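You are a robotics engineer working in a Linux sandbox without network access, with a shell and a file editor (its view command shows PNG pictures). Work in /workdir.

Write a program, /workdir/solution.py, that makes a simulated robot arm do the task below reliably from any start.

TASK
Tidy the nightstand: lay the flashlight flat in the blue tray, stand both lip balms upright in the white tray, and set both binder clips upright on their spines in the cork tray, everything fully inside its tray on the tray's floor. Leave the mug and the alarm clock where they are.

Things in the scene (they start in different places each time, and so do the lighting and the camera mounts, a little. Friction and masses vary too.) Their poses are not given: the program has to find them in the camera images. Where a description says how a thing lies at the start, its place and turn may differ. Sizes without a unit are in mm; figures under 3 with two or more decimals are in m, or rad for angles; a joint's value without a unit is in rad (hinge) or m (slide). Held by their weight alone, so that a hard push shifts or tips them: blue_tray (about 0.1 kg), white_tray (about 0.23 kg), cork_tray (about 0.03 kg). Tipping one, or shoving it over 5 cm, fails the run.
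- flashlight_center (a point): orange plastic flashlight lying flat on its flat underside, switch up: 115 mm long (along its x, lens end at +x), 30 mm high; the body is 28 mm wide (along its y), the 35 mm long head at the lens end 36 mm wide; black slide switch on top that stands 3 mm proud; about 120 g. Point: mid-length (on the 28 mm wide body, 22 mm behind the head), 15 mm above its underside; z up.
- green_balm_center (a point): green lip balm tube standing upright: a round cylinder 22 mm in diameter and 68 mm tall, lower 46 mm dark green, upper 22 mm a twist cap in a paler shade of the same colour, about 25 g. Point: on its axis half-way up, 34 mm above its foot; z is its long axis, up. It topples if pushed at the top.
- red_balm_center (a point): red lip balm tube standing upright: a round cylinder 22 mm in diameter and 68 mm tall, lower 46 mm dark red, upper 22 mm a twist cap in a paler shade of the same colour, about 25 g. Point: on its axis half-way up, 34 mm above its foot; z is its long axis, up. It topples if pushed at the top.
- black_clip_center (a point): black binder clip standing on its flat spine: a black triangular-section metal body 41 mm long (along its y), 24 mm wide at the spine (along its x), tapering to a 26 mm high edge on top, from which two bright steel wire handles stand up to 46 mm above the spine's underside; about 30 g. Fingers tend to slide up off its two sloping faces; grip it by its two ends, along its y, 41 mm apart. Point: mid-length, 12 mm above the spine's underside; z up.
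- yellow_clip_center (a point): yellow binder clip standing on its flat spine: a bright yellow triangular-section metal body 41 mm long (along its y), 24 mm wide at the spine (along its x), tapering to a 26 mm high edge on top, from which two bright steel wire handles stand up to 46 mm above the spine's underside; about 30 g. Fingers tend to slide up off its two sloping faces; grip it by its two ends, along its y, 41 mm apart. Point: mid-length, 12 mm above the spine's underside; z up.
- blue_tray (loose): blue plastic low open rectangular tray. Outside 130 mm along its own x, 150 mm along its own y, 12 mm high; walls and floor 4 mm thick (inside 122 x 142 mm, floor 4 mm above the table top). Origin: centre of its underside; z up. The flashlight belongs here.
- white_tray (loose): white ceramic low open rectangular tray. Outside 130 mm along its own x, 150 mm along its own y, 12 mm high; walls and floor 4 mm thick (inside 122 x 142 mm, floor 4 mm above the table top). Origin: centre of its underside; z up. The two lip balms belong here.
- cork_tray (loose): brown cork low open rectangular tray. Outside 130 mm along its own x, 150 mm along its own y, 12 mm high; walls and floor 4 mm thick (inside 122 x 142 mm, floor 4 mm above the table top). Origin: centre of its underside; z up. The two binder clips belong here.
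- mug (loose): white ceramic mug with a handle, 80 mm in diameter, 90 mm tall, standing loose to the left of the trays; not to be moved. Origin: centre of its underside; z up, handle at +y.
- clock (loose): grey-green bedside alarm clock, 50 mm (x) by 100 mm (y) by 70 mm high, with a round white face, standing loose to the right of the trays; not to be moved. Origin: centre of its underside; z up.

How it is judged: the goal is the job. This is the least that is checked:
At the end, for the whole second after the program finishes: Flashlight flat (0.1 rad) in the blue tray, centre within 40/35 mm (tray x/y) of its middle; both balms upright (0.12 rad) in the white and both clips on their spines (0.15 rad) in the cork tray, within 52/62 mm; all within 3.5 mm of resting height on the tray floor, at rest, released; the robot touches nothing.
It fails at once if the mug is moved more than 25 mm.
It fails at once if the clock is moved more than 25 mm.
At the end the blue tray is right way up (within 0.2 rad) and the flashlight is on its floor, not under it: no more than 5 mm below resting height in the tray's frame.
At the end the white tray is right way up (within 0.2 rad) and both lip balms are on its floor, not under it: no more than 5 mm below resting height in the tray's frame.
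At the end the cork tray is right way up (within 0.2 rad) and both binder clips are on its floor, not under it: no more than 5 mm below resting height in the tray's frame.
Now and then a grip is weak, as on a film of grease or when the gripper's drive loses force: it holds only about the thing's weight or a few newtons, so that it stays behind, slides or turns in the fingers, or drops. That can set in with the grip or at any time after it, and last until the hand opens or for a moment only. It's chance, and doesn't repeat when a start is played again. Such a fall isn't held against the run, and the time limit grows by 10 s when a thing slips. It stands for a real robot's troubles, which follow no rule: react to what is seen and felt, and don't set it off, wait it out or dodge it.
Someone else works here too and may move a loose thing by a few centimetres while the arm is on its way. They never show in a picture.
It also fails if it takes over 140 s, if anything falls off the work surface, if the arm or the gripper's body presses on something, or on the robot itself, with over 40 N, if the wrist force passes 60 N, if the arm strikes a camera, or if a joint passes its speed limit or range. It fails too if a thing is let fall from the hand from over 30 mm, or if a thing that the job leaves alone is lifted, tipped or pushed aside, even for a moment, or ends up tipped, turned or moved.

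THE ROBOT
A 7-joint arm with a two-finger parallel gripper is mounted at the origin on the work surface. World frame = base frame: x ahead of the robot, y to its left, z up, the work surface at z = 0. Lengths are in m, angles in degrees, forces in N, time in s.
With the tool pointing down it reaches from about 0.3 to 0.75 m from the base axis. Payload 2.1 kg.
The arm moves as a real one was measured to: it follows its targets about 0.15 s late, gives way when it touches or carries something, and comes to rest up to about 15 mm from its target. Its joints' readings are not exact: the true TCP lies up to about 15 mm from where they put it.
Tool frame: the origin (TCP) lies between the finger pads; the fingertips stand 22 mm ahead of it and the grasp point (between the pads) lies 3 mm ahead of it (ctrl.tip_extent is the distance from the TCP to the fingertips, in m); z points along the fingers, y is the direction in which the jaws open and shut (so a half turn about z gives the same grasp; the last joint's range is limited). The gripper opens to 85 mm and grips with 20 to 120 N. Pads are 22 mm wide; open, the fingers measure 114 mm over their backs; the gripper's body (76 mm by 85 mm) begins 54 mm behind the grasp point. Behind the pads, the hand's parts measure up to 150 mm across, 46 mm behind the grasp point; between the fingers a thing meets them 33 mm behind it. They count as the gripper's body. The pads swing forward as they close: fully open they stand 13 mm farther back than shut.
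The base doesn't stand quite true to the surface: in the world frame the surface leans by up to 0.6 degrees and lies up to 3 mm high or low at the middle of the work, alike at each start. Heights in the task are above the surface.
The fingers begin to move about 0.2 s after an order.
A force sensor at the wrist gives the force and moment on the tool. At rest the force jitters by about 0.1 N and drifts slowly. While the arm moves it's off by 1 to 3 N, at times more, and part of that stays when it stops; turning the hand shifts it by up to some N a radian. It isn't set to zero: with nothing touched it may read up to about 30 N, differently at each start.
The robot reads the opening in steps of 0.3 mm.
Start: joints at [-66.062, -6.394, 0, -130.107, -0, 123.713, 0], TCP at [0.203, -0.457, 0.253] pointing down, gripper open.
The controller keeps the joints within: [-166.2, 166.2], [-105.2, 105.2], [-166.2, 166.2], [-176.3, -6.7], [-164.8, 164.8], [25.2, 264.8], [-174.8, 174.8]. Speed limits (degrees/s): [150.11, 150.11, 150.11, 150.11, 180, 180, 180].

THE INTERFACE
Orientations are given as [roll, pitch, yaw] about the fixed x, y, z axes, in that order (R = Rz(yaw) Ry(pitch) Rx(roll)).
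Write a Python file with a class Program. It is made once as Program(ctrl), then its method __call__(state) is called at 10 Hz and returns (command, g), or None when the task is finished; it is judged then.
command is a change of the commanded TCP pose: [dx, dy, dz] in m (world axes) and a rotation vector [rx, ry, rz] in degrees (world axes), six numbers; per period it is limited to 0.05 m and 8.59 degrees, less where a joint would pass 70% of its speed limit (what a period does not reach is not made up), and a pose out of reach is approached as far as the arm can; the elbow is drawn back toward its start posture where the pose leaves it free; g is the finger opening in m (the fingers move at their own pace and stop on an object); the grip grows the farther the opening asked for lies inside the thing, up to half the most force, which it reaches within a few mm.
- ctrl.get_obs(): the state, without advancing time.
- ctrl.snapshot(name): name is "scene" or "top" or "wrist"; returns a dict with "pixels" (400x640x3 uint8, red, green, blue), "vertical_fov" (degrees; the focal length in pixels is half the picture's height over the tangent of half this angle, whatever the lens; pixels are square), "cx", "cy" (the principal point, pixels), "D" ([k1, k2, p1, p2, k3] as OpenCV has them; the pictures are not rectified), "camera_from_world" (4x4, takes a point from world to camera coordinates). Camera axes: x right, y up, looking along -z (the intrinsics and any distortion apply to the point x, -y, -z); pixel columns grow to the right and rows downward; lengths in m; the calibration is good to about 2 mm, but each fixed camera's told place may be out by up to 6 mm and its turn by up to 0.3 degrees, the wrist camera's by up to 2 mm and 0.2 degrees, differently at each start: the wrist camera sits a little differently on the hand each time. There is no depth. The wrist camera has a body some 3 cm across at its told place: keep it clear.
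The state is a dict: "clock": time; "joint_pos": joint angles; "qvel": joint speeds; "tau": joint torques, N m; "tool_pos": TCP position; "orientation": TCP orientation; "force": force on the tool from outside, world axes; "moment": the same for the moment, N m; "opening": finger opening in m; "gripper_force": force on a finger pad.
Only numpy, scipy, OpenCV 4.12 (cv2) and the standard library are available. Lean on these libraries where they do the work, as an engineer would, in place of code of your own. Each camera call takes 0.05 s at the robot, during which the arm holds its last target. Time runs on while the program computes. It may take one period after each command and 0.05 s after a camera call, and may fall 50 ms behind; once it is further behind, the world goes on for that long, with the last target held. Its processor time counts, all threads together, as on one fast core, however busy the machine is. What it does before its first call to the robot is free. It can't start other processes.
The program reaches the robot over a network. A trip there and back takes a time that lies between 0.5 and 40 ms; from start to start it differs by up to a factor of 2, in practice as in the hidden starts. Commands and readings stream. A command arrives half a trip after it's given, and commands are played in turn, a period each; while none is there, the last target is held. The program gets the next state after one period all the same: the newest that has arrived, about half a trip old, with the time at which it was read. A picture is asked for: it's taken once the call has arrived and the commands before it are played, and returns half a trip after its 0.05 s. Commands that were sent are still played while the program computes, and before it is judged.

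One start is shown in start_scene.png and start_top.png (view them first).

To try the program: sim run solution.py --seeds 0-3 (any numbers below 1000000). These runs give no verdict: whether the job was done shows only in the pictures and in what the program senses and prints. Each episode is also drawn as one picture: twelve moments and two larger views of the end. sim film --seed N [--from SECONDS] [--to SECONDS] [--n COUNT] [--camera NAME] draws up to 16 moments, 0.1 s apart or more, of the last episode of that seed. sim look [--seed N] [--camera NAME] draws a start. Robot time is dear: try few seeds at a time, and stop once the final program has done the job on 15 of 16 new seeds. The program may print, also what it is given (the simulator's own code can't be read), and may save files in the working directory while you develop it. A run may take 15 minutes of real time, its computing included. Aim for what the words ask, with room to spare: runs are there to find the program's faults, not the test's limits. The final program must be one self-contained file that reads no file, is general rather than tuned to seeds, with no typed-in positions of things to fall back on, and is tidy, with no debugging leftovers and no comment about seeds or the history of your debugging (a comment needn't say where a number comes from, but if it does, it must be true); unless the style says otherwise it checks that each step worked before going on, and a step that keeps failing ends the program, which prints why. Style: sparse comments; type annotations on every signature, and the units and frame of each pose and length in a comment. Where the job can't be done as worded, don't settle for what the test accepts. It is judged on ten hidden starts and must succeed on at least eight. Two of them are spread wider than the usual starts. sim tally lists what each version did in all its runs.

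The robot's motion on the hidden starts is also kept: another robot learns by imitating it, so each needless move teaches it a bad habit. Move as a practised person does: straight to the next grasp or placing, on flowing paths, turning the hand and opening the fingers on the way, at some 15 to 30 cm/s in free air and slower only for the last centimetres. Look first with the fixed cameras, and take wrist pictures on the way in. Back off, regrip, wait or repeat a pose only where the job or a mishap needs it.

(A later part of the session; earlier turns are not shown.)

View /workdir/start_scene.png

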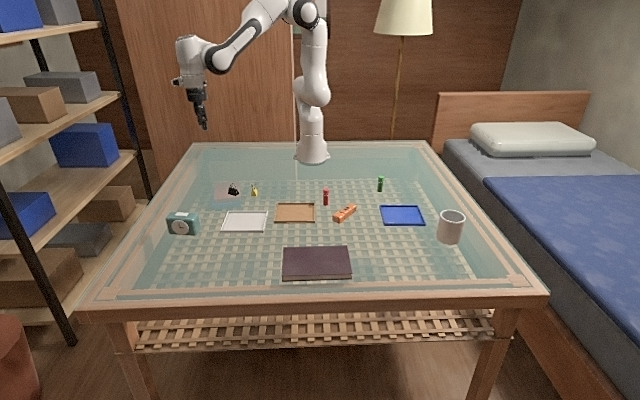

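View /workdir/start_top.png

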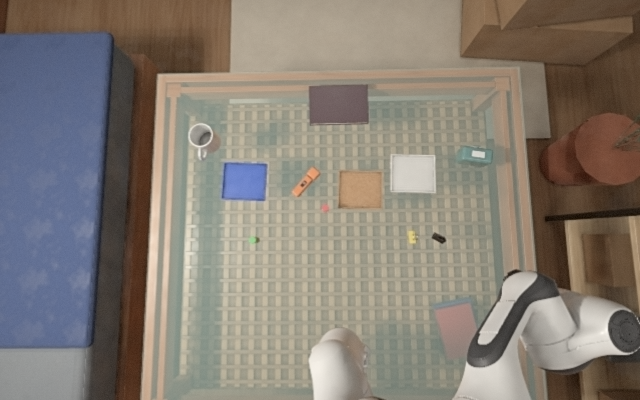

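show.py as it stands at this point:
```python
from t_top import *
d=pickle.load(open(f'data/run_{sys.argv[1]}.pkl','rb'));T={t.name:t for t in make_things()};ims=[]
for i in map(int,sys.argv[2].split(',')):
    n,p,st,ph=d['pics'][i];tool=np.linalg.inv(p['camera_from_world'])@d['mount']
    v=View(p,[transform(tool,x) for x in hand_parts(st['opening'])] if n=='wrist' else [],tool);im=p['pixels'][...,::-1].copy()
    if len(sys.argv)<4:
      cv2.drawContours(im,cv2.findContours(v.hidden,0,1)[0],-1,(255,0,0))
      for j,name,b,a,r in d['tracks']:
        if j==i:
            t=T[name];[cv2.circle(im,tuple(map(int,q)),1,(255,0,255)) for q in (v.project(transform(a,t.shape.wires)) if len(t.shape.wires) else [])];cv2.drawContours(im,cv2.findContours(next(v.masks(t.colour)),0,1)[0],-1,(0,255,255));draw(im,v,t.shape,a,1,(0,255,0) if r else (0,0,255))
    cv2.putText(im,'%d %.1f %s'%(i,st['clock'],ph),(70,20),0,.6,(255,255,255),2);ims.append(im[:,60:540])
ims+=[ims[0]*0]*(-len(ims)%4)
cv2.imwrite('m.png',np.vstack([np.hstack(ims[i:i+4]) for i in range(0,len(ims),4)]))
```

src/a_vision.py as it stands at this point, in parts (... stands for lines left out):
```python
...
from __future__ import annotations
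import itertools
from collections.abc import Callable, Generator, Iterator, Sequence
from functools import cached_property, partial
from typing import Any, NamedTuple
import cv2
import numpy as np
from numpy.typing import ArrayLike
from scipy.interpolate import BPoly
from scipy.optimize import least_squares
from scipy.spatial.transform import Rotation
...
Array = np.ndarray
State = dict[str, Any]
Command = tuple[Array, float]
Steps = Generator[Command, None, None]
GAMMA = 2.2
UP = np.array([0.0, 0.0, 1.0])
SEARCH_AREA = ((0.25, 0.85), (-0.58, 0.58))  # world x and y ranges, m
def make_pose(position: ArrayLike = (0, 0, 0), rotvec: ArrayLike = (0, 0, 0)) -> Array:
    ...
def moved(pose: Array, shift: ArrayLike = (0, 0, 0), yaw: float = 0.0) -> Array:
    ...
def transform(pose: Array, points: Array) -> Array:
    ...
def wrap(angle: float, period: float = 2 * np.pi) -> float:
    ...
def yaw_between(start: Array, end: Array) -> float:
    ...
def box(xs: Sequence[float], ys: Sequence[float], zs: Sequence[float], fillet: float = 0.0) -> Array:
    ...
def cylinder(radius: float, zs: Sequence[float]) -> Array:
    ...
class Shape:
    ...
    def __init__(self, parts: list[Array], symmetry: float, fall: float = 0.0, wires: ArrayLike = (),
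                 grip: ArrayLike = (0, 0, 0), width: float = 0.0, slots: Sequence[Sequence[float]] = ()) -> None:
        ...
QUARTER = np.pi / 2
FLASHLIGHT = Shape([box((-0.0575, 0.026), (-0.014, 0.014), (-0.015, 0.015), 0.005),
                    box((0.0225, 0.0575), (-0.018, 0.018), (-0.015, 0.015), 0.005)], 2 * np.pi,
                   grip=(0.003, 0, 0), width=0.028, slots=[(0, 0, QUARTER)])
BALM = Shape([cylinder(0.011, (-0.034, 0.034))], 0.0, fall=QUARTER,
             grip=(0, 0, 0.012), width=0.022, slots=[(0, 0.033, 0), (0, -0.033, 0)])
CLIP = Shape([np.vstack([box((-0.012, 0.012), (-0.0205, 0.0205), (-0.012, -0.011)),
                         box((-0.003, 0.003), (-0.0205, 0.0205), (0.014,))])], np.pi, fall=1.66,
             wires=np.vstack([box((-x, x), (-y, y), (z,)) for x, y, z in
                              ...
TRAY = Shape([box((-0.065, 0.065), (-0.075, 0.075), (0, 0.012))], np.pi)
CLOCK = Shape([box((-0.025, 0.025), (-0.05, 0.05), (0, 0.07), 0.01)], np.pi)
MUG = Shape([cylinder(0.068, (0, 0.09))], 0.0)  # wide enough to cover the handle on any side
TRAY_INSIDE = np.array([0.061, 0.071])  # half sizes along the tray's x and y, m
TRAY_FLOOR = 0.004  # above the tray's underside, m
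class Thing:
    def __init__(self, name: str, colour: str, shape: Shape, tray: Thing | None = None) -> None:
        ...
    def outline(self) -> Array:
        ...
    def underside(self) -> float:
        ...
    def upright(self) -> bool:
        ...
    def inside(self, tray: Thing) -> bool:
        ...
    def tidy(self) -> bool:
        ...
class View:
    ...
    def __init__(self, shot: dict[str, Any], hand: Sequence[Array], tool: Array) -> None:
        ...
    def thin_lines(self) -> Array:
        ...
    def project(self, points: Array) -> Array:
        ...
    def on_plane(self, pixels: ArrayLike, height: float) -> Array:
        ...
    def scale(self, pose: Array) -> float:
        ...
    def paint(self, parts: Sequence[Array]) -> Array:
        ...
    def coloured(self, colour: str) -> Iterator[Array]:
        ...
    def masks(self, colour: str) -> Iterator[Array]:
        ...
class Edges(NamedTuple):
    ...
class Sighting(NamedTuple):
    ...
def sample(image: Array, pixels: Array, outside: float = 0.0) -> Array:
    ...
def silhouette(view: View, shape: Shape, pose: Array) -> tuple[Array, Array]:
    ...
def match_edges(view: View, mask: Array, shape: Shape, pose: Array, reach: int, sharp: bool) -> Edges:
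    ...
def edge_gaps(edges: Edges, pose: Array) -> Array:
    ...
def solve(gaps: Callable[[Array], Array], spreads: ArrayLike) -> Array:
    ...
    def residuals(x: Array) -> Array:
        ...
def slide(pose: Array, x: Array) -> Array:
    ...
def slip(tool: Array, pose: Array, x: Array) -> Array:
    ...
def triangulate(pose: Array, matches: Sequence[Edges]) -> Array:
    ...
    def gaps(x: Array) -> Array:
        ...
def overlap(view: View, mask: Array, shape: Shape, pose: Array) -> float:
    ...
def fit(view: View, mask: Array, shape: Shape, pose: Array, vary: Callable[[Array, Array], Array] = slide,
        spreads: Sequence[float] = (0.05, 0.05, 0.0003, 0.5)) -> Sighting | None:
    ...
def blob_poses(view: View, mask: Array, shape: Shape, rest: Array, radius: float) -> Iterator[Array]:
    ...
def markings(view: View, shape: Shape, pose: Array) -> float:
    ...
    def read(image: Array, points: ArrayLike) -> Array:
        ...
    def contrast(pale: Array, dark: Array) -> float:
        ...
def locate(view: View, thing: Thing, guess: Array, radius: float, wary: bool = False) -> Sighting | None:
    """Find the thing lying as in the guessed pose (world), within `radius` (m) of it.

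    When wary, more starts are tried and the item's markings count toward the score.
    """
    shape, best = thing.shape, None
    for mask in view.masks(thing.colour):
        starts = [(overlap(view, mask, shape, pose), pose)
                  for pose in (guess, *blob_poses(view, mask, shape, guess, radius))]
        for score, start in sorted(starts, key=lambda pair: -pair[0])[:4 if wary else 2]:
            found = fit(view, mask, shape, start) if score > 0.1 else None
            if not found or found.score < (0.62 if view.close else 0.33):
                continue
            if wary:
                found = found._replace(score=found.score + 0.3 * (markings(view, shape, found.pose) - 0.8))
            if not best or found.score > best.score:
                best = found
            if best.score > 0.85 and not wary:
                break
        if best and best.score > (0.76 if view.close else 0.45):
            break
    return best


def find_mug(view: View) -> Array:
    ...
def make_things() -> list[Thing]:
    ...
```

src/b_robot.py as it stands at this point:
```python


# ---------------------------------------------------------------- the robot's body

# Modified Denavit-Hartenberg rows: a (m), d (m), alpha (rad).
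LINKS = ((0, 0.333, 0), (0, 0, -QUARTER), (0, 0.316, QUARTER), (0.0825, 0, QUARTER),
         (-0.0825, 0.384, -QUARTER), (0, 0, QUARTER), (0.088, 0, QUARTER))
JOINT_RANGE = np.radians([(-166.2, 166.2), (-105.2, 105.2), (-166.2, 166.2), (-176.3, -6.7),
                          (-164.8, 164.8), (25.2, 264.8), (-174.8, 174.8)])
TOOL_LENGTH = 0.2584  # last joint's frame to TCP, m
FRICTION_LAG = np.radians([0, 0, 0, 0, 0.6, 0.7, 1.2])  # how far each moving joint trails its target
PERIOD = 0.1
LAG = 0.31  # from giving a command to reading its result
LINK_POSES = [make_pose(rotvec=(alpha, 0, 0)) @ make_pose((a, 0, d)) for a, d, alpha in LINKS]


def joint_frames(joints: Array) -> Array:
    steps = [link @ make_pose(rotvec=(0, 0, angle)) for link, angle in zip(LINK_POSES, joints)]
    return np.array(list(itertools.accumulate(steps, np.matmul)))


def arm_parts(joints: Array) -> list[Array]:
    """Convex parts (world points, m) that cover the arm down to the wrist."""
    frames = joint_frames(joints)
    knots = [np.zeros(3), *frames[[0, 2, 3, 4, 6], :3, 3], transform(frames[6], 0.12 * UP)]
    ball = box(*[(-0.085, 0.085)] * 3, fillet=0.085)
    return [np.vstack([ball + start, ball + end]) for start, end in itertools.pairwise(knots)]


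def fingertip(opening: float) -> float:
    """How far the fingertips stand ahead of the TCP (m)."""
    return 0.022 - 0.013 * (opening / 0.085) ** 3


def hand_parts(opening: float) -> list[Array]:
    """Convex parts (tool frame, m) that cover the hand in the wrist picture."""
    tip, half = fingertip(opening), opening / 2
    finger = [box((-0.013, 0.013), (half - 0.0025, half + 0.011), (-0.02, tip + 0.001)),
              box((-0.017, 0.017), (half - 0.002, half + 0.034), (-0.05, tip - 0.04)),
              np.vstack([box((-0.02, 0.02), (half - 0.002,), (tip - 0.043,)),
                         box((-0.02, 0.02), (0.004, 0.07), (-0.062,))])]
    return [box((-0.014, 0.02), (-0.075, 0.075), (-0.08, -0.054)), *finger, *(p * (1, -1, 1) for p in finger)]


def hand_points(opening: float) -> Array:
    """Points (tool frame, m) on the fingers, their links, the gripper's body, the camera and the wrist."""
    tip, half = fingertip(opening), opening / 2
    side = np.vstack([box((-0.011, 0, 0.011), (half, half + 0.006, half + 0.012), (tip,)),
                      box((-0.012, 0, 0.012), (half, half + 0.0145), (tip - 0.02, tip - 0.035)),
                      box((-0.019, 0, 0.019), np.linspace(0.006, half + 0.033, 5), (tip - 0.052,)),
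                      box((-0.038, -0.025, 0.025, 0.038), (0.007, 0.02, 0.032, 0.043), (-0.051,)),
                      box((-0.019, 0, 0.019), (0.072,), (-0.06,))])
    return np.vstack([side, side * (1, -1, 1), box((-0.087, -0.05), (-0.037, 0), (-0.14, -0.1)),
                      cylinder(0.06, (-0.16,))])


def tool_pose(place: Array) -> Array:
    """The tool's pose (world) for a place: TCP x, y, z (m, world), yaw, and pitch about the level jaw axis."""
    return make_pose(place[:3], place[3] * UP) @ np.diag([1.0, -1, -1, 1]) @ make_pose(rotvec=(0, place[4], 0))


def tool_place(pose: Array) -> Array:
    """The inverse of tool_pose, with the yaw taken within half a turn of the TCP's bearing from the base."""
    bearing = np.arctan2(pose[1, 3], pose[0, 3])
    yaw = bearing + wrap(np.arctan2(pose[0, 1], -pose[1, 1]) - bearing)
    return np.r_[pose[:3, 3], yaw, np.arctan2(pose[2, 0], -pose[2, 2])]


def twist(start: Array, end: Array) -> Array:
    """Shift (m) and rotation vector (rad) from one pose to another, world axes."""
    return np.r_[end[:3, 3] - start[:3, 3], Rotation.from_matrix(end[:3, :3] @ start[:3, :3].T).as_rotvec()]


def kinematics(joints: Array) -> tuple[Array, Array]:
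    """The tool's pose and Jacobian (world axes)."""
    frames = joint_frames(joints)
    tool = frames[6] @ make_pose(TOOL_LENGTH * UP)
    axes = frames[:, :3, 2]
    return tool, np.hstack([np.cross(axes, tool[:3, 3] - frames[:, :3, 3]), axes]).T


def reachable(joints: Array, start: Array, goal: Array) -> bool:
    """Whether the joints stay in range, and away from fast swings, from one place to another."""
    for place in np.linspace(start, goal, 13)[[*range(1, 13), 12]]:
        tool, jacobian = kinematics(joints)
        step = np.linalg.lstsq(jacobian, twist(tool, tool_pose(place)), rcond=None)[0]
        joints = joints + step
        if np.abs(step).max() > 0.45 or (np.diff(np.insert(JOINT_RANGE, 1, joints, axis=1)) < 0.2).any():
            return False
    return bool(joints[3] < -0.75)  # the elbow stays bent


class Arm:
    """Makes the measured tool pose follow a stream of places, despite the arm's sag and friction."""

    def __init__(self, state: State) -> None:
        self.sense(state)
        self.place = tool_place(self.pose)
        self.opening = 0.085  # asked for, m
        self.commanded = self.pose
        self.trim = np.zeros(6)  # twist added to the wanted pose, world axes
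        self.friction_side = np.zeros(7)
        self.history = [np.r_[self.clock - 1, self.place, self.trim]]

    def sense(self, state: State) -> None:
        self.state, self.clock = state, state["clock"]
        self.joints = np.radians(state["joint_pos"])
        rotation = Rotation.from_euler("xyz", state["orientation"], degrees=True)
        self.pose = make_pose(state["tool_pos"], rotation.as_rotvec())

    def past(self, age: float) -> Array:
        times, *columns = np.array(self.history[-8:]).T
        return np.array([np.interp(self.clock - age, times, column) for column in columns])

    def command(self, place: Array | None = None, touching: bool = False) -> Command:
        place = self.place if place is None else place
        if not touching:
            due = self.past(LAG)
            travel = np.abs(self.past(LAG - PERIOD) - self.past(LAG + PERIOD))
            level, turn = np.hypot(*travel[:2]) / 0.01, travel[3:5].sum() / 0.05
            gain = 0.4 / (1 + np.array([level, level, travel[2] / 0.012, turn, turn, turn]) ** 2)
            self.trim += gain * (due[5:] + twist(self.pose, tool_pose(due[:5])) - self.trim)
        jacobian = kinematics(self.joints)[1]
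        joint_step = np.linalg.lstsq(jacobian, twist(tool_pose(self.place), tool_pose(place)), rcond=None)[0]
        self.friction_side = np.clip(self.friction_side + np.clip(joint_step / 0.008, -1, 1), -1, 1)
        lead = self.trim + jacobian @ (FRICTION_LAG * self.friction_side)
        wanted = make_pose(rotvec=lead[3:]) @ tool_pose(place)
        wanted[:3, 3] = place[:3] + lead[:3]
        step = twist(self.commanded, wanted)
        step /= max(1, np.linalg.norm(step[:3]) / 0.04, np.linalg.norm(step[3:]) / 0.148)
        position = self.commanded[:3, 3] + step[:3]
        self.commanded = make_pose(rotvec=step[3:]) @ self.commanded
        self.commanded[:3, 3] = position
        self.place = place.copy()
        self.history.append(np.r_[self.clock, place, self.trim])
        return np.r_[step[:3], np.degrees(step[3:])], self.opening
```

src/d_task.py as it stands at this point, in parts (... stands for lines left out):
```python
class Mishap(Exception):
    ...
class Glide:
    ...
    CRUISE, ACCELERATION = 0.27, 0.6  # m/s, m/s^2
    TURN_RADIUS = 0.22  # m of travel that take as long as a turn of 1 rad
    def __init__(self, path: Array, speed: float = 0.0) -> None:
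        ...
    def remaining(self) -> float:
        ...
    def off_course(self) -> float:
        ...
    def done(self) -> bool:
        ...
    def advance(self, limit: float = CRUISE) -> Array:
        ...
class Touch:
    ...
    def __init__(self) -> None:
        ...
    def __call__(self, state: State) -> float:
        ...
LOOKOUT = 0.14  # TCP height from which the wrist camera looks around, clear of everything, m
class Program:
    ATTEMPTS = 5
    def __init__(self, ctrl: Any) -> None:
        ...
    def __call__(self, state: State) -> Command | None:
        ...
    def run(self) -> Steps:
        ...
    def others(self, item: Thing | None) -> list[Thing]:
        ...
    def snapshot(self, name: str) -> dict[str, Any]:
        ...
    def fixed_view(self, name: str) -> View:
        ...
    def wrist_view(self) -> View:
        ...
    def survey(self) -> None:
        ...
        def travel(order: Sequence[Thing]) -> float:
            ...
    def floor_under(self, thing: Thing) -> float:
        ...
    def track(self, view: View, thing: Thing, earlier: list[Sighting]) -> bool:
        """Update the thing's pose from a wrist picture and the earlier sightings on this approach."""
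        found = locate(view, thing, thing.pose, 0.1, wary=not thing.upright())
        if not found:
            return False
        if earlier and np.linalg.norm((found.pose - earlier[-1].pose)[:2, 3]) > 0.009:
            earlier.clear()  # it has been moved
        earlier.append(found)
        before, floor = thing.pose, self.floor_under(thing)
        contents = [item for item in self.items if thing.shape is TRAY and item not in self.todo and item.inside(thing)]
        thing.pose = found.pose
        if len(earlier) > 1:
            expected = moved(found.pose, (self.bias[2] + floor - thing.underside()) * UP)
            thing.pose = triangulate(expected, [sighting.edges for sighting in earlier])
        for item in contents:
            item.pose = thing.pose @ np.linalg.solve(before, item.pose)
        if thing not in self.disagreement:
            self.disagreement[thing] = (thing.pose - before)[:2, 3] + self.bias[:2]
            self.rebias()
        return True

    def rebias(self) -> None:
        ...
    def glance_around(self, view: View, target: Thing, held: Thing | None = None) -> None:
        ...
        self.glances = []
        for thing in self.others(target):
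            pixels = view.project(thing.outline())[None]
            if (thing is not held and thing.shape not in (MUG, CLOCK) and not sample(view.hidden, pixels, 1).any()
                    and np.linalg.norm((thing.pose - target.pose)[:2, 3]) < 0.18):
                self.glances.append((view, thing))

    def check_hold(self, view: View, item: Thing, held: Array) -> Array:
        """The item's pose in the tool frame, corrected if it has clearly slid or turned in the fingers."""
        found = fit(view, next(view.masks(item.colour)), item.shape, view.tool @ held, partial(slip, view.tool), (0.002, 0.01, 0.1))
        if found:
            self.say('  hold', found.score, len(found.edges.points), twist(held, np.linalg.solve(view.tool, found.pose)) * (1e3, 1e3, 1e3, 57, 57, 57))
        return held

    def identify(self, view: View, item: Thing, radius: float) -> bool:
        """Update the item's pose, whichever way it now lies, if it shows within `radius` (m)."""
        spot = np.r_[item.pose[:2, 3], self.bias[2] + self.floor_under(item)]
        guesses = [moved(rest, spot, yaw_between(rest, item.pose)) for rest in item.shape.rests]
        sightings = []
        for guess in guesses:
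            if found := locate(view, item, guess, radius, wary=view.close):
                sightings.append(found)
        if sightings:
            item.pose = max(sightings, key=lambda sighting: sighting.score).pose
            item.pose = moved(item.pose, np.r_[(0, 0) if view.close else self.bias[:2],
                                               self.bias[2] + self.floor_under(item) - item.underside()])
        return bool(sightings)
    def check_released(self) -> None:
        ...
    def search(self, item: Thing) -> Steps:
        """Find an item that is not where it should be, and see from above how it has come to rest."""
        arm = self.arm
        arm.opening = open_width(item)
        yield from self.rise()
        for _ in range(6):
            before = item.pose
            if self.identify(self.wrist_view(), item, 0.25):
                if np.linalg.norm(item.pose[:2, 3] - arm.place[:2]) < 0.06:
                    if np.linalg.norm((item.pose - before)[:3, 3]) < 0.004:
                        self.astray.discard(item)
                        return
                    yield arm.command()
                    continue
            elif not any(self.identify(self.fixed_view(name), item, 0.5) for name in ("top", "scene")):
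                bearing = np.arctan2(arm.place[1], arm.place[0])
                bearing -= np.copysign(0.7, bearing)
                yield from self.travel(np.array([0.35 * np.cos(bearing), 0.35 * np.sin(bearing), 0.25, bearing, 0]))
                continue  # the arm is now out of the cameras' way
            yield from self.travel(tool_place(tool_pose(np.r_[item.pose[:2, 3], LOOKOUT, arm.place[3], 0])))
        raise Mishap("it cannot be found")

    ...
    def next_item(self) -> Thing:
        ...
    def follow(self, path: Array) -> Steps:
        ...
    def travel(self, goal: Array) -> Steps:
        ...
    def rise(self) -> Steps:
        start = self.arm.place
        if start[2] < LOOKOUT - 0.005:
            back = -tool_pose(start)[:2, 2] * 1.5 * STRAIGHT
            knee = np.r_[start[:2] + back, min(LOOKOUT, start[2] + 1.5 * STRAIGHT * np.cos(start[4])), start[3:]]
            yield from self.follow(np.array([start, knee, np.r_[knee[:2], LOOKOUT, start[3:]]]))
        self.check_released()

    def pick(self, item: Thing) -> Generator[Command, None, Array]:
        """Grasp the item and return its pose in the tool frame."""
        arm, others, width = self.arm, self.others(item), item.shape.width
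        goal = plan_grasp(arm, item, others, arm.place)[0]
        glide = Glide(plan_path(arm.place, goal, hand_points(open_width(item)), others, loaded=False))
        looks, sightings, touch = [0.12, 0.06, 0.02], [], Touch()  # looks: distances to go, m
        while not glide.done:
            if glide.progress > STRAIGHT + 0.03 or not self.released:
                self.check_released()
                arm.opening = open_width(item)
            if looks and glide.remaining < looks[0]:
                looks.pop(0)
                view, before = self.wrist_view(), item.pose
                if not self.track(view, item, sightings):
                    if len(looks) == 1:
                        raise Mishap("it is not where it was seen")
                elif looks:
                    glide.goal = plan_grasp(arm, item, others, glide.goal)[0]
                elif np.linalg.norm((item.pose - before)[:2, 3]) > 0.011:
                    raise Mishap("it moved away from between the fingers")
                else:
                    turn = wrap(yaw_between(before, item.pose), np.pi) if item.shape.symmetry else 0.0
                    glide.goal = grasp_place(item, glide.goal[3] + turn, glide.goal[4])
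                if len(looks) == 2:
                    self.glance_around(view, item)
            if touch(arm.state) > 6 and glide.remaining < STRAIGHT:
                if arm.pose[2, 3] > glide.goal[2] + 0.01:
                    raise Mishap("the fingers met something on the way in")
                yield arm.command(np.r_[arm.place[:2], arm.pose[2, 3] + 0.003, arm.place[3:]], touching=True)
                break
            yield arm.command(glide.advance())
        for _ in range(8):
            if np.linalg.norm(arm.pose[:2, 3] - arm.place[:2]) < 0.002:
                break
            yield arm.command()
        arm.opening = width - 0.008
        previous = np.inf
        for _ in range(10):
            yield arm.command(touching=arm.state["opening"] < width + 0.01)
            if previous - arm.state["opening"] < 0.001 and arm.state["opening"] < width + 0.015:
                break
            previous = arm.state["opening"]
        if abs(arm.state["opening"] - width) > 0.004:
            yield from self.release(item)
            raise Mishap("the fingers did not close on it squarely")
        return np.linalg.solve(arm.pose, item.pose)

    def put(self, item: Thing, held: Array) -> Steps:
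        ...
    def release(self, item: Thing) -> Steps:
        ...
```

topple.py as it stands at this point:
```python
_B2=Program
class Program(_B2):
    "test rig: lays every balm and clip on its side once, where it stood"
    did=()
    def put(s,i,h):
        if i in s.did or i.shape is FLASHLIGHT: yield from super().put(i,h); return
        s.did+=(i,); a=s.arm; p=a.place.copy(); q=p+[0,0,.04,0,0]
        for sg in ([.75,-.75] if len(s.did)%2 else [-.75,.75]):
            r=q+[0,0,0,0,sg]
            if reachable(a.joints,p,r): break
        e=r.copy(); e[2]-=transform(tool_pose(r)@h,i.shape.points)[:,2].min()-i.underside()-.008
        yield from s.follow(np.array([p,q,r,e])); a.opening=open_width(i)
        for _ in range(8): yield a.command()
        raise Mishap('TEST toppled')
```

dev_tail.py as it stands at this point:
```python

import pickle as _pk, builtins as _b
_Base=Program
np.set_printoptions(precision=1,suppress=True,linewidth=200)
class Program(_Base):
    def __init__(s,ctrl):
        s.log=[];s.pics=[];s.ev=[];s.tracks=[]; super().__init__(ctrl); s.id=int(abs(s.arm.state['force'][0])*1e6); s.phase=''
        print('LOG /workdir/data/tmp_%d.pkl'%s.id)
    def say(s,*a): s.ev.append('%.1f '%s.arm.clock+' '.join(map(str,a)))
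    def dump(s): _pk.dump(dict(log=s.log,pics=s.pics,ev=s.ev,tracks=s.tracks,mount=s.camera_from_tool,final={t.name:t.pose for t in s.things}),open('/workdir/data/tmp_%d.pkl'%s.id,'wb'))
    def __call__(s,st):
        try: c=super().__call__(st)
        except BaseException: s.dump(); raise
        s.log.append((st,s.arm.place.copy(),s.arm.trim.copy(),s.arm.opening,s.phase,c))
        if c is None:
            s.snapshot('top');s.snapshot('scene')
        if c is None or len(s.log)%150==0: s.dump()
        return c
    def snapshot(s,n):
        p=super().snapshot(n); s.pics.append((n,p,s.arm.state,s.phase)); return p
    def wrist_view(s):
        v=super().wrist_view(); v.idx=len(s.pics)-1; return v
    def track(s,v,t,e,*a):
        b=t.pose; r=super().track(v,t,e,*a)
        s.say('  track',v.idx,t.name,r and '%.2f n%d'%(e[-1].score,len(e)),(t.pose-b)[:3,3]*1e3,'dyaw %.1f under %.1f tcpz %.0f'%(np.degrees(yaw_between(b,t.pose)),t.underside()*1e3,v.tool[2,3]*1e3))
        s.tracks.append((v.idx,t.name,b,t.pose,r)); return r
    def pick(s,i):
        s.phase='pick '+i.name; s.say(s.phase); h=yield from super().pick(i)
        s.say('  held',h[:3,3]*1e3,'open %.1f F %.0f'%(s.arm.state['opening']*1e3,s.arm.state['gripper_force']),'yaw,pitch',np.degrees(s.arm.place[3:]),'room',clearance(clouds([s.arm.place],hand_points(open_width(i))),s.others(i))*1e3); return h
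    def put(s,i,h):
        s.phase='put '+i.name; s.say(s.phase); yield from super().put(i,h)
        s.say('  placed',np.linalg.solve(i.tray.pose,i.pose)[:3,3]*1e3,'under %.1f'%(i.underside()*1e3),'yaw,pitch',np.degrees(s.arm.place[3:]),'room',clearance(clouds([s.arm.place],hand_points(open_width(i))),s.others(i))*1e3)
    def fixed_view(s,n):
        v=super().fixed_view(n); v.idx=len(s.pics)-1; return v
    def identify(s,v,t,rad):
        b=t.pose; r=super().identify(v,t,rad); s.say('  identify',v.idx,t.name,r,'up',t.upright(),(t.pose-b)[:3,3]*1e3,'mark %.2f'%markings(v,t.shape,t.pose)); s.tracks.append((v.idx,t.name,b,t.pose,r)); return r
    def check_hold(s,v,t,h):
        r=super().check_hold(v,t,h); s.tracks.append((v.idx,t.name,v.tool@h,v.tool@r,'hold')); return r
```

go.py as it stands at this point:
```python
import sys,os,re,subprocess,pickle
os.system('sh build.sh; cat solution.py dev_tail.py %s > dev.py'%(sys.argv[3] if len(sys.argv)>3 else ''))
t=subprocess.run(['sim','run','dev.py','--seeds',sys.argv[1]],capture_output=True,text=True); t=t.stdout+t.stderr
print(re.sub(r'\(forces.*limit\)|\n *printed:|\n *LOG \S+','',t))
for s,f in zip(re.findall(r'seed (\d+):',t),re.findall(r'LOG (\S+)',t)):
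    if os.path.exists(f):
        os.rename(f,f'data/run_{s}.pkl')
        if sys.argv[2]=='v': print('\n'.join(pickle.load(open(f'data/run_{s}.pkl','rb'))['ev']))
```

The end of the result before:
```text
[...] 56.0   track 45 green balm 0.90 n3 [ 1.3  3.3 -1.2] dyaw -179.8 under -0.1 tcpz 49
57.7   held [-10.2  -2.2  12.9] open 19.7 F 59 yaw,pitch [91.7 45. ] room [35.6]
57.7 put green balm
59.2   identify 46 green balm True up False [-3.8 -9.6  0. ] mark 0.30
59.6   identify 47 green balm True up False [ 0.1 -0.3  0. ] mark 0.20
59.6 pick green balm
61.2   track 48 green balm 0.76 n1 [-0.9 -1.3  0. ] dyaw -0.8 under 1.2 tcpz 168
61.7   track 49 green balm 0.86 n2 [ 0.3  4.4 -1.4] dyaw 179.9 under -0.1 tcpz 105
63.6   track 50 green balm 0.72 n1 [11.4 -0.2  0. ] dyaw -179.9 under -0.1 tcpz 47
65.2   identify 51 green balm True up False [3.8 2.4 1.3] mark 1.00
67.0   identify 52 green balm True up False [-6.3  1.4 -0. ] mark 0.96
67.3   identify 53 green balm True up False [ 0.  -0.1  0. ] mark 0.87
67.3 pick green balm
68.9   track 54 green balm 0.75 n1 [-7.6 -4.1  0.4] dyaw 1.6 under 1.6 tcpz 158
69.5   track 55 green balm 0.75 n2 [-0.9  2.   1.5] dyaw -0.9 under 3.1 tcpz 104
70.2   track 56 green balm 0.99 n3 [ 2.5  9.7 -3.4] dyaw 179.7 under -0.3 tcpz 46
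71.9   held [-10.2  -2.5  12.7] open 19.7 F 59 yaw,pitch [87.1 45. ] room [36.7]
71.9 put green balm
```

```bash
cd /workdir; python3 show.py 0 12,13,22,30,34,35,36,39,41,43,44,45,46,49,50,56
```

View /workdir/m.png

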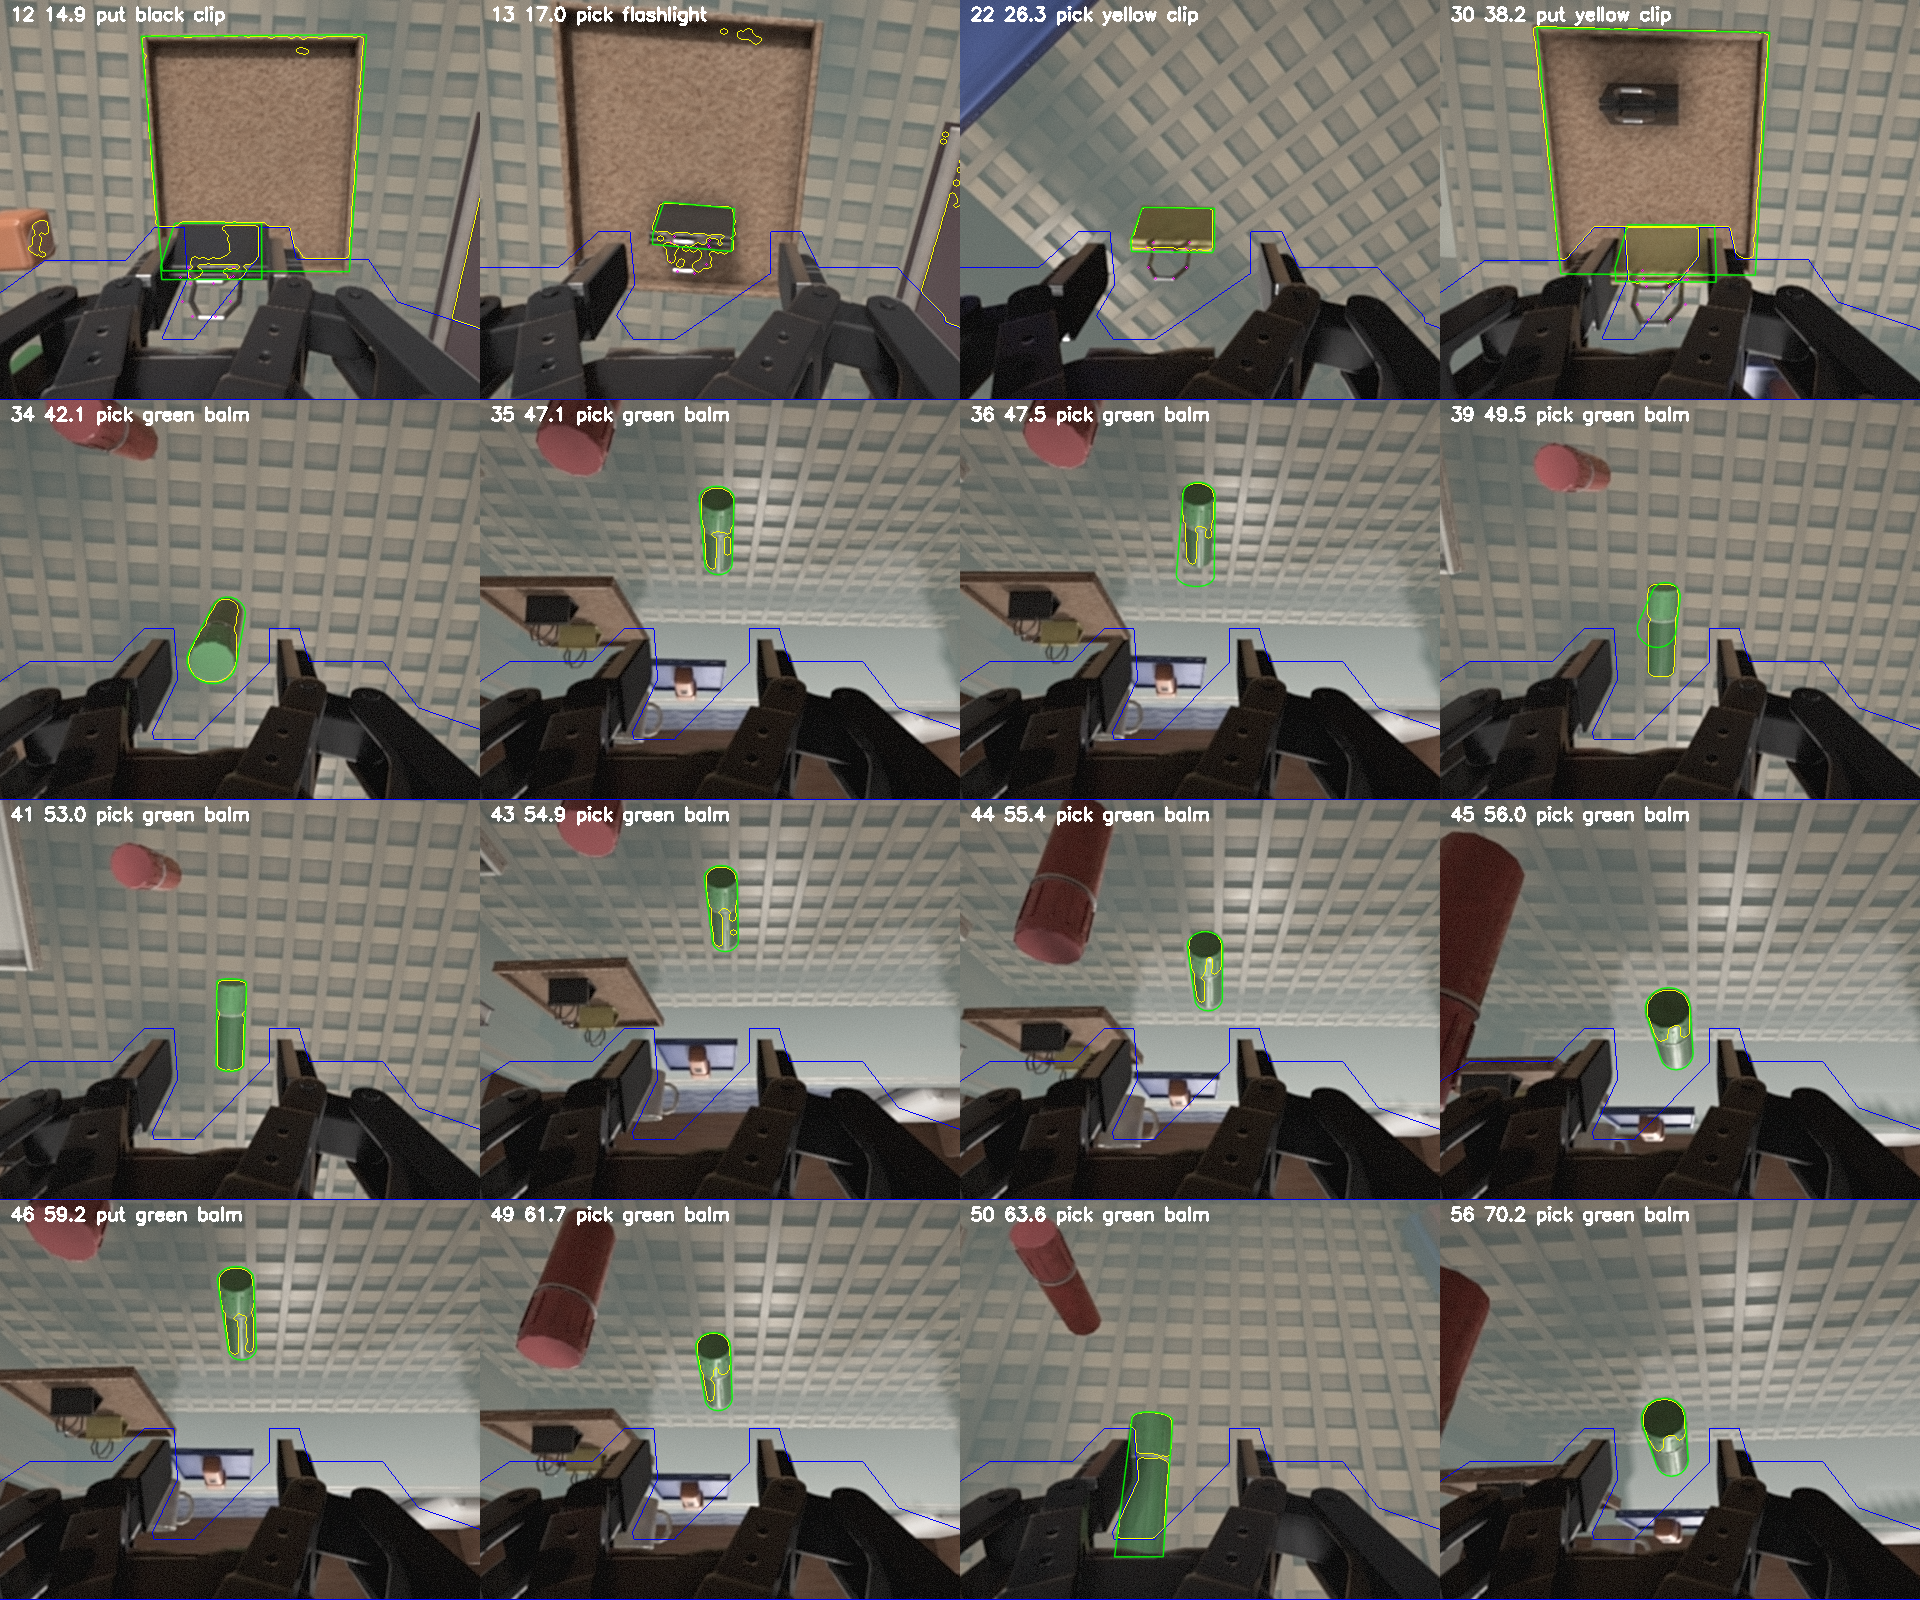

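```bash
cd /workdir; python3 - <<'E'
def sub(f,*pairs):
    s=open(f).read()
    for a,b in zip(pairs[::2],pairs[1::2]):
        assert a in s,a
        s=s.replace(a,b)
    open(f,'w').write(s)
import inspect
open('ed.py','w').write('''def sub(f,*pairs):
    s=open(f).read()
    for a,b in zip(pairs[::2],pairs[1::2]):
        assert a in s,a
        s=s.replace(a,b)
    open(f,'w').write(s)
def between(f,a,b,new):
    s=open(f).read();i=s.index(a);j=s.index(b,i) if b else len(s)
    open(f,'w').write(s[:i]+new+s[j:])
''')
from ed import *
sub('src/a_vision.py','''                  for pose in (guess, *blob_poses(view, mask, shape, guess, radius))]''','''                  for pose in (guess, *blob_poses(view, mask, shape, guess, radius))
                  if any_turn or abs(yaw_between(guess, pose)) < 0.8]''',
'''    shape, best = thing.shape, None
''','''    shape, best = thing.shape, None
    any_turn = wary or guess[2, 2] > 0.95 or not view.close  # only markings tell a toppled item's ends apart
''')
sub('src/b_robot.py','''        step /= max(1, np.linalg.norm(step[:3]) / 0.04, np.linalg.norm(step[3:]) / 0.148)
''','''        step /= max(1, np.linalg.norm(step[:3]) / 0.04, np.linalg.norm(step[3:]) / 0.148,
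                    np.abs(inverse @ step).max() / 0.16)  # within the controller's limits, so none of it is lost
''','''        joint_step = np.linalg.lstsq(jacobian, twist(tool_pose(self.place), tool_pose(place)), rcond=None)[0]
''','''        inverse = np.linalg.pinv(jacobian)
        joint_step = inverse @ twist(tool_pose(self.place), tool_pose(place))
''')
f='src/d_task.py'
sub(f,', wary=not thing.upright())',')','np.r_[knee[:2], LOOKOUT, start[3:]]]))','np.r_[knee[:2], LOOKOUT, start[3], 0]]))',
'''        return np.linalg.solve(arm.pose, item.pose)
''','''        held = np.linalg.solve(arm.pose, item.pose)
        held[1, 3] = 0  # the pads centre it
        return held
''','''                elif looks:
''','''                elif looks:
''','''        looks, sightings, touch = [0.12, 0.06, 0.02], [], Touch()  # looks: distances to go, m
''','''        looks, sightings, touch = [0.12, 0.06, 0.02 if item.upright() else 0], [], Touch()  # looks: distances to go, m
''','''                if np.linalg.norm(item.pose[:2, 3] - arm.place[:2]) < 0.06:
''','''                if np.linalg.norm(item.pose[:2, 3] - view.pose[:2, 3]) < 0.1 and abs(arm.place[4]) < 0.1:
''','''            before = item.pose
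            if self.identify(self.wrist_view(), item, 0.25):''','''            view, before = self.wrist_view(), item.pose
            if self.identify(view, item, 0.25):''','for _ in range(6):','for _ in range(8):')
between(f,'    def check_hold','    def identify','''    def check_hold(self, view: View, item: Thing, held: Array) -> Array:
        """The item's pose in the tool frame, corrected if it has clearly slid or turned in the fingers."""
        mask, shape, expected = next(view.masks(item.colour)), item.shape, view.tool @ held
        best = overlap(view, mask, shape, expected) + 0.08
        for start in ((0, 0, 0), (0, 0, 0.5), (0, 0, -0.5)):
            found = best < 0.9 and fit(view, mask, shape, slip(view.tool, expected, np.array(start)),
                                       partial(slip, view.tool), (0.001, 0.005, 0.1))
            if found and found.score > max(best, 0.7):
                change = twist(expected, found.pose)
                if np.linalg.norm(change[:3]) < 0.005 and np.linalg.norm(change[3:]) < 0.12:
                    break
                best, held = found.score, np.linalg.solve(view.tool, found.pose)
        return held

''')
sub('dev_tail.py',"r=super().check_hold(v,t,h);","r=super().check_hold(v,t,h); s.say('  hold',v.idx,'%.2f'%overlap(v,next(v.masks(t.colour)),t.shape,v.tool@h),'' if r is h else 'CHANGED %s'%(twist(h,r)*(1e3,1e3,1e3,57,57,57)));")
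E
cat > topple.py <<'E'
_B2=Program; _pg=plan_grasp; _did=[]
def plan_grasp(arm,item,others,near):
    g,r=_pg(arm,item,others,near)
    if item.shape is CLIP and item not in _did: g=grasp_place(item,g[3],.6 if item.colour=='black' else -.6)
    return g,r
class Program(_B2):
    "test rig: lays every balm and clip on its side once, where it stood"
    def put(s,i,h):
        if i in _did or i.shape is FLASHLIGHT: yield from super().put(i,h); return
        _did.append(i); a=s.arm; p=a.place.copy(); q=p+[0,0,.04,0,0]
        for sg in ([-np.sign(p[4])*1.35] if i.shape is CLIP else [.6,-.6] if len(_did)%2 else [-.6,.6]):
            r=q+[0,0,0,0,sg]
            if reachable(a.joints,p,r): break
        e=r.copy(); e[2]-=transform(tool_pose(r)@h,i.shape.points)[:,2].min()-i.underside()-.008
        yield from s.follow(np.array([p,q,r,e])); a.opening=open_width(i)
        for _ in range(6): yield a.command()
        raise Mishap('TEST toppled')
E
python3 go.py 11 v topple.py
```

```text
seed 11: ran (75.66 s, 4.91 s of it while the program computed)
  peaks : {'wrist_N': 6.56, 'joint_speed': 0.7}
    yellow clip: TEST toppled (attempt 1 of 5).
    green balm: TEST toppled (attempt 1 of 5).
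    red balm: TEST toppled (attempt 1 of 5).
    red balm: it is out of reach (attempt 2 of 5).
    black clip: it is out of reach (attempt 1 of 5).
    black clip: it is out of reach (attempt 2 of 5).
    black clip: it is out of reach (attempt 3 of 5).
    black clip: it is out of reach (attempt 4 of 5).
    black clip: it is out of reach (attempt 5 of 5).
    Stopping: the black clip could not be put away.
seed 11 drawn, picture: /workdir/pics/film_22_11.png
1 run

0.2 pick flashlight
1.6   track 2 flashlight 0.90 n1 [ 5.3 -6.9  0. ] dyaw 0.4 under 0.0 tcpz 163
2.0   track 3 flashlight 0.94 n2 [ 1.4 -0.7  0.8] dyaw 0.1 under 0.8 tcpz 113
2.5   track 4 flashlight 0.94 n3 [0.2 1.6 1.2] dyaw 0.1 under 2.1 tcpz 59
3.5   held [-4.2  0.  13.7] open 27.1 F 59 yaw,pitch [-92.1   0. ] room [52.2]
3.5 put flashlight
4.8   hold 5 0.78 
4.8   track 5 blue tray 0.99 n1 [ 3.1 -3.6  0. ] dyaw 0.9 under 2.1 tcpz 114
5.3   hold 6 0.76 
5.3   track 6 blue tray 0.95 n2 [-3.6  0.8 -0.2] dyaw -0.1 under 1.9 tcpz 99
6.5   placed [ 0.2 -1.  26.5] under 13.4 yaw,pitch [-92.5   0.3] room [22.]
6.5 pick yellow clip
7.1   track 7 flashlight 0.83 n1 [ 1.6 -1.3 -0.8] dyaw 0.1 under 12.6 tcpz 79
8.0   track 8 yellow clip 0.89 n1 [-10.6   1.1   0. ] dyaw 3.3 under 2.1 tcpz 133
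8.3   track 9 yellow clip 0.92 n2 [0.8 3.  1. ] dyaw 0.6 under 3.1 tcpz 111
8.9   track 10 yellow clip 0.90 n3 [4.  2.1 1.6] dyaw -0.0 under 4.6 tcpz 65
10.2   held [ 0.7  0.  22. ] open 38.6 F 62 yaw,pitch [-148.7  -34.4] room [92.9]
15.0   identify 11 yellow clip True up False [-28.1 -17.7  -3.6] mark 0.47
16.2   identify 12 yellow clip True up False [0.4 2.1 0. ] mark 0.56
16.2 pick yellow clip
17.3   track 13 yellow clip 0.95 n1 [-2.6 -7.5  0.6] dyaw -0.8 under 2.7 tcpz 150
17.7   track 14 yellow clip 0.94 n2 [4.9 2.4 7. ] dyaw -0.6 under 9.7 tcpz 99
20.0   held [ 0.3  0.  20.9] open 39.0 F 62 yaw,pitch [-149.3   47.6] room [23.9]
20.0 put yellow clip
22.0   hold 15 0.83 
22.0   track 15 cork tray 0.89 n1 [-4.3 -8.8  0. ] dyaw -1.3 under 5.9 tcpz 118
22.3   hold 16 0.85 
22.3   track 16 cork tray 0.90 n2 [ 2.2  5.7 -8.9] dyaw 1.9 under -3.0 tcpz 97
24.2   placed [  1.5 -29.4  15.8] under 0.8 yaw,pitch [-90.6 -47.5] room [12.9]
24.2 pick green balm
24.8   track 17 yellow clip 0.96 n1 [-0.5 -3.7  0.4] dyaw -2.3 under 1.2 tcpz 53
26.1   track 18 green balm 0.80 n1 [7.1 2.1 0. ] dyaw -17.5 under 5.9 tcpz 147
26.3   track 18 red balm 0.78 n1 [ 0.6 -1.2  0. ] dyaw 2.7 under 5.9 tcpz 147
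26.6   track 19 green balm 0.83 n2 [ 2.1  2.7 -1.9] dyaw -3.9 under 4.0 tcpz 133
27.1   track 20 green balm 0.86 n3 [0.  1.4 2.1] dyaw -12.1 under 6.1 tcpz 82
28.1   held [ 0.4  0.  14.9] open 20.3 F 59 yaw,pitch [-90.6   0. ] room [34.5]
32.2   identify 21 green balm True up False [  5.5  -6.9 -23.2] mark 1.00
32.6   identify 22 green balm True up False [-0.1 -0.3  0. ] mark 1.00
32.6 pick green balm
33.7   track 23 green balm 0.86 n1 [-4.2 -1.1 -0.5] dyaw -0.2 under 5.4 tcpz 151
33.8   track 23 red balm 0.85 n1 [-2.4 -2.1 -0.1] dyaw 56.6 under 5.8 tcpz 151
34.1   track 24 green balm 0.84 n2 [-2.1  2.5 -5.7] dyaw -0.0 under -0.2 tcpz 100
35.8   held [-7.6  0.  30.6] open 19.0 F 58 yaw,pitch [-91.6 -45. ] room [55.5]
35.8 put green balm
37.5   hold 25 0.87 
37.5   track 25 white tray 0.97 n1 [12.5 -8.9  0. ] dyaw 0.8 under 2.1 tcpz 165
37.6   track 25 red balm 0.87 n1 [11.4 -4.  -0.4] dyaw -20.5 under 1.7 tcpz 165
38.0   hold 26 0.85 
38.0   track 26 white tray 0.95 n2 [-3.1  6.1  5.3] dyaw -0.1 under 7.4 tcpz 135
39.8   placed [ -3.2 -37.6  46.9] under 20.3 yaw,pitch [-91.6  44.7] room [36.2]
39.8 pick red balm
40.4   track 27 green balm 0.79 n1 [ 0.2  1.  -0.8] dyaw -35.6 under 19.5 tcpz 105
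41.0   track 28 red balm 0.91 n1 [-4.7  0.7 -0.1] dyaw 11.9 under 1.7 tcpz 147
41.1   track 28 white tray 0.94 n1 [-2.8  0.4  0.6] dyaw -0.3 under 8.1 tcpz 147
41.3   track 29 red balm 0.89 n2 [0.2 5.  0.6] dyaw -23.6 under 2.3 tcpz 137
41.8   track 30 red balm 0.89 n3 [1.2 2.5 2.8] dyaw 16.0 under 5.1 tcpz 86
43.0   held [ 1.2  0.  14.7] open 20.3 F 59 yaw,pitch [-91.6   0. ] room [44.7]
47.1   identify 31 red balm True up False [  0.9   3.5 -26. ] mark 1.00
48.1   identify 32 red balm True up False [-0.9 -0.7  0. ] mark 1.00
48.1 pick red balm
49.7   track 33 red balm 0.95 n1 [ 6.6 -2.8  0.4] dyaw -0.2 under 2.4 tcpz 153
49.8   track 33 green balm 0.81 n1 [ 5.   4.  -0.5] dyaw 19.8 under 19.6 tcpz 153
49.9   track 33 white tray 0.92 n1 [12.   1.7  0.5] dyaw -0.7 under 8.5 tcpz 153
50.1   track 34 red balm 0.95 n2 [-2.1  2.7  1.3] dyaw 0.2 under 3.8 tcpz 98
52.3   held [ 8.3  0.  30.1] open 19.7 F 59 yaw,pitch [-87.  45.] room [33.4]
52.3 put red balm
54.2   hold 35 0.84 
54.2   track 35 white tray 0.88 n1 [-9.4  1.5  0.2] dyaw 0.3 under 3.2 tcpz 150
54.3   track 35 green balm 0.89 n1 [-6.3 -9.6  0.4] dyaw -1.2 under 7.6 tcpz 150
54.8   hold 36 0.84 
54.8   track 36 white tray 0.86 n2 [-1.4  0.1  1. ] dyaw 0.0 under 4.2 tcpz 149
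56.7   identify 37 red balm True up True [  9.1  -6.2 -81.6] mark 0.80
57.0   identify 38 red balm True up True [ 1.5 -1.2  0. ] mark 0.80
57.0 pick black clip
60.2   track 39 black clip 0.81 n1 [5.7 8.7 0. ] dyaw -3.3 under 2.9 tcpz 142
61.9   identify 40 black clip True up False [11.  -4.5 -1. ] mark 0.79
63.3   identify 41 black clip True up True [-7.6  1.9  1. ] mark 0.94
63.8   identify 42 black clip True up True [-0.1 -0.2  0. ] mark 0.90
63.8 pick black clip
65.0   track 43 black clip 0.84 n1 [-2.4  3.5 -0.5] dyaw 0.1 under 2.4 tcpz 155
65.1   identify 44 black clip True up True [-0.9  1.   0.5] mark 0.79
66.7   identify 45 black clip True up True [ 1.9 -2.3 -0. ] mark 0.92
66.7 pick black clip
67.9   track 46 black clip 0.80 n1 [ 1.2 -0.6 -0.5] dyaw -0.1 under 2.4 tcpz 151
68.0   identify 47 black clip True up True [-1.   1.3  0.5] mark 0.92
69.9   identify 48 black clip True up True [ 0.9 -2.5  0. ] mark 0.94
69.9 pick black clip
71.1   track 49 black clip 0.83 n1 [-1.6  3.2 -0.4] dyaw -0.5 under 2.5 tcpz 159
71.2   identify 50 black clip True up True [-1.   1.1  0.4] mark 0.89
72.9   identify 51 black clip True up True [ 1.7 -2.9  0. ] mark 0.93
72.9 pick black clip
74.1   track 52 black clip 0.79 n1 [ 0.8 -0.4 -0.5] dyaw -0.8 under 2.4 tcpz 152
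```

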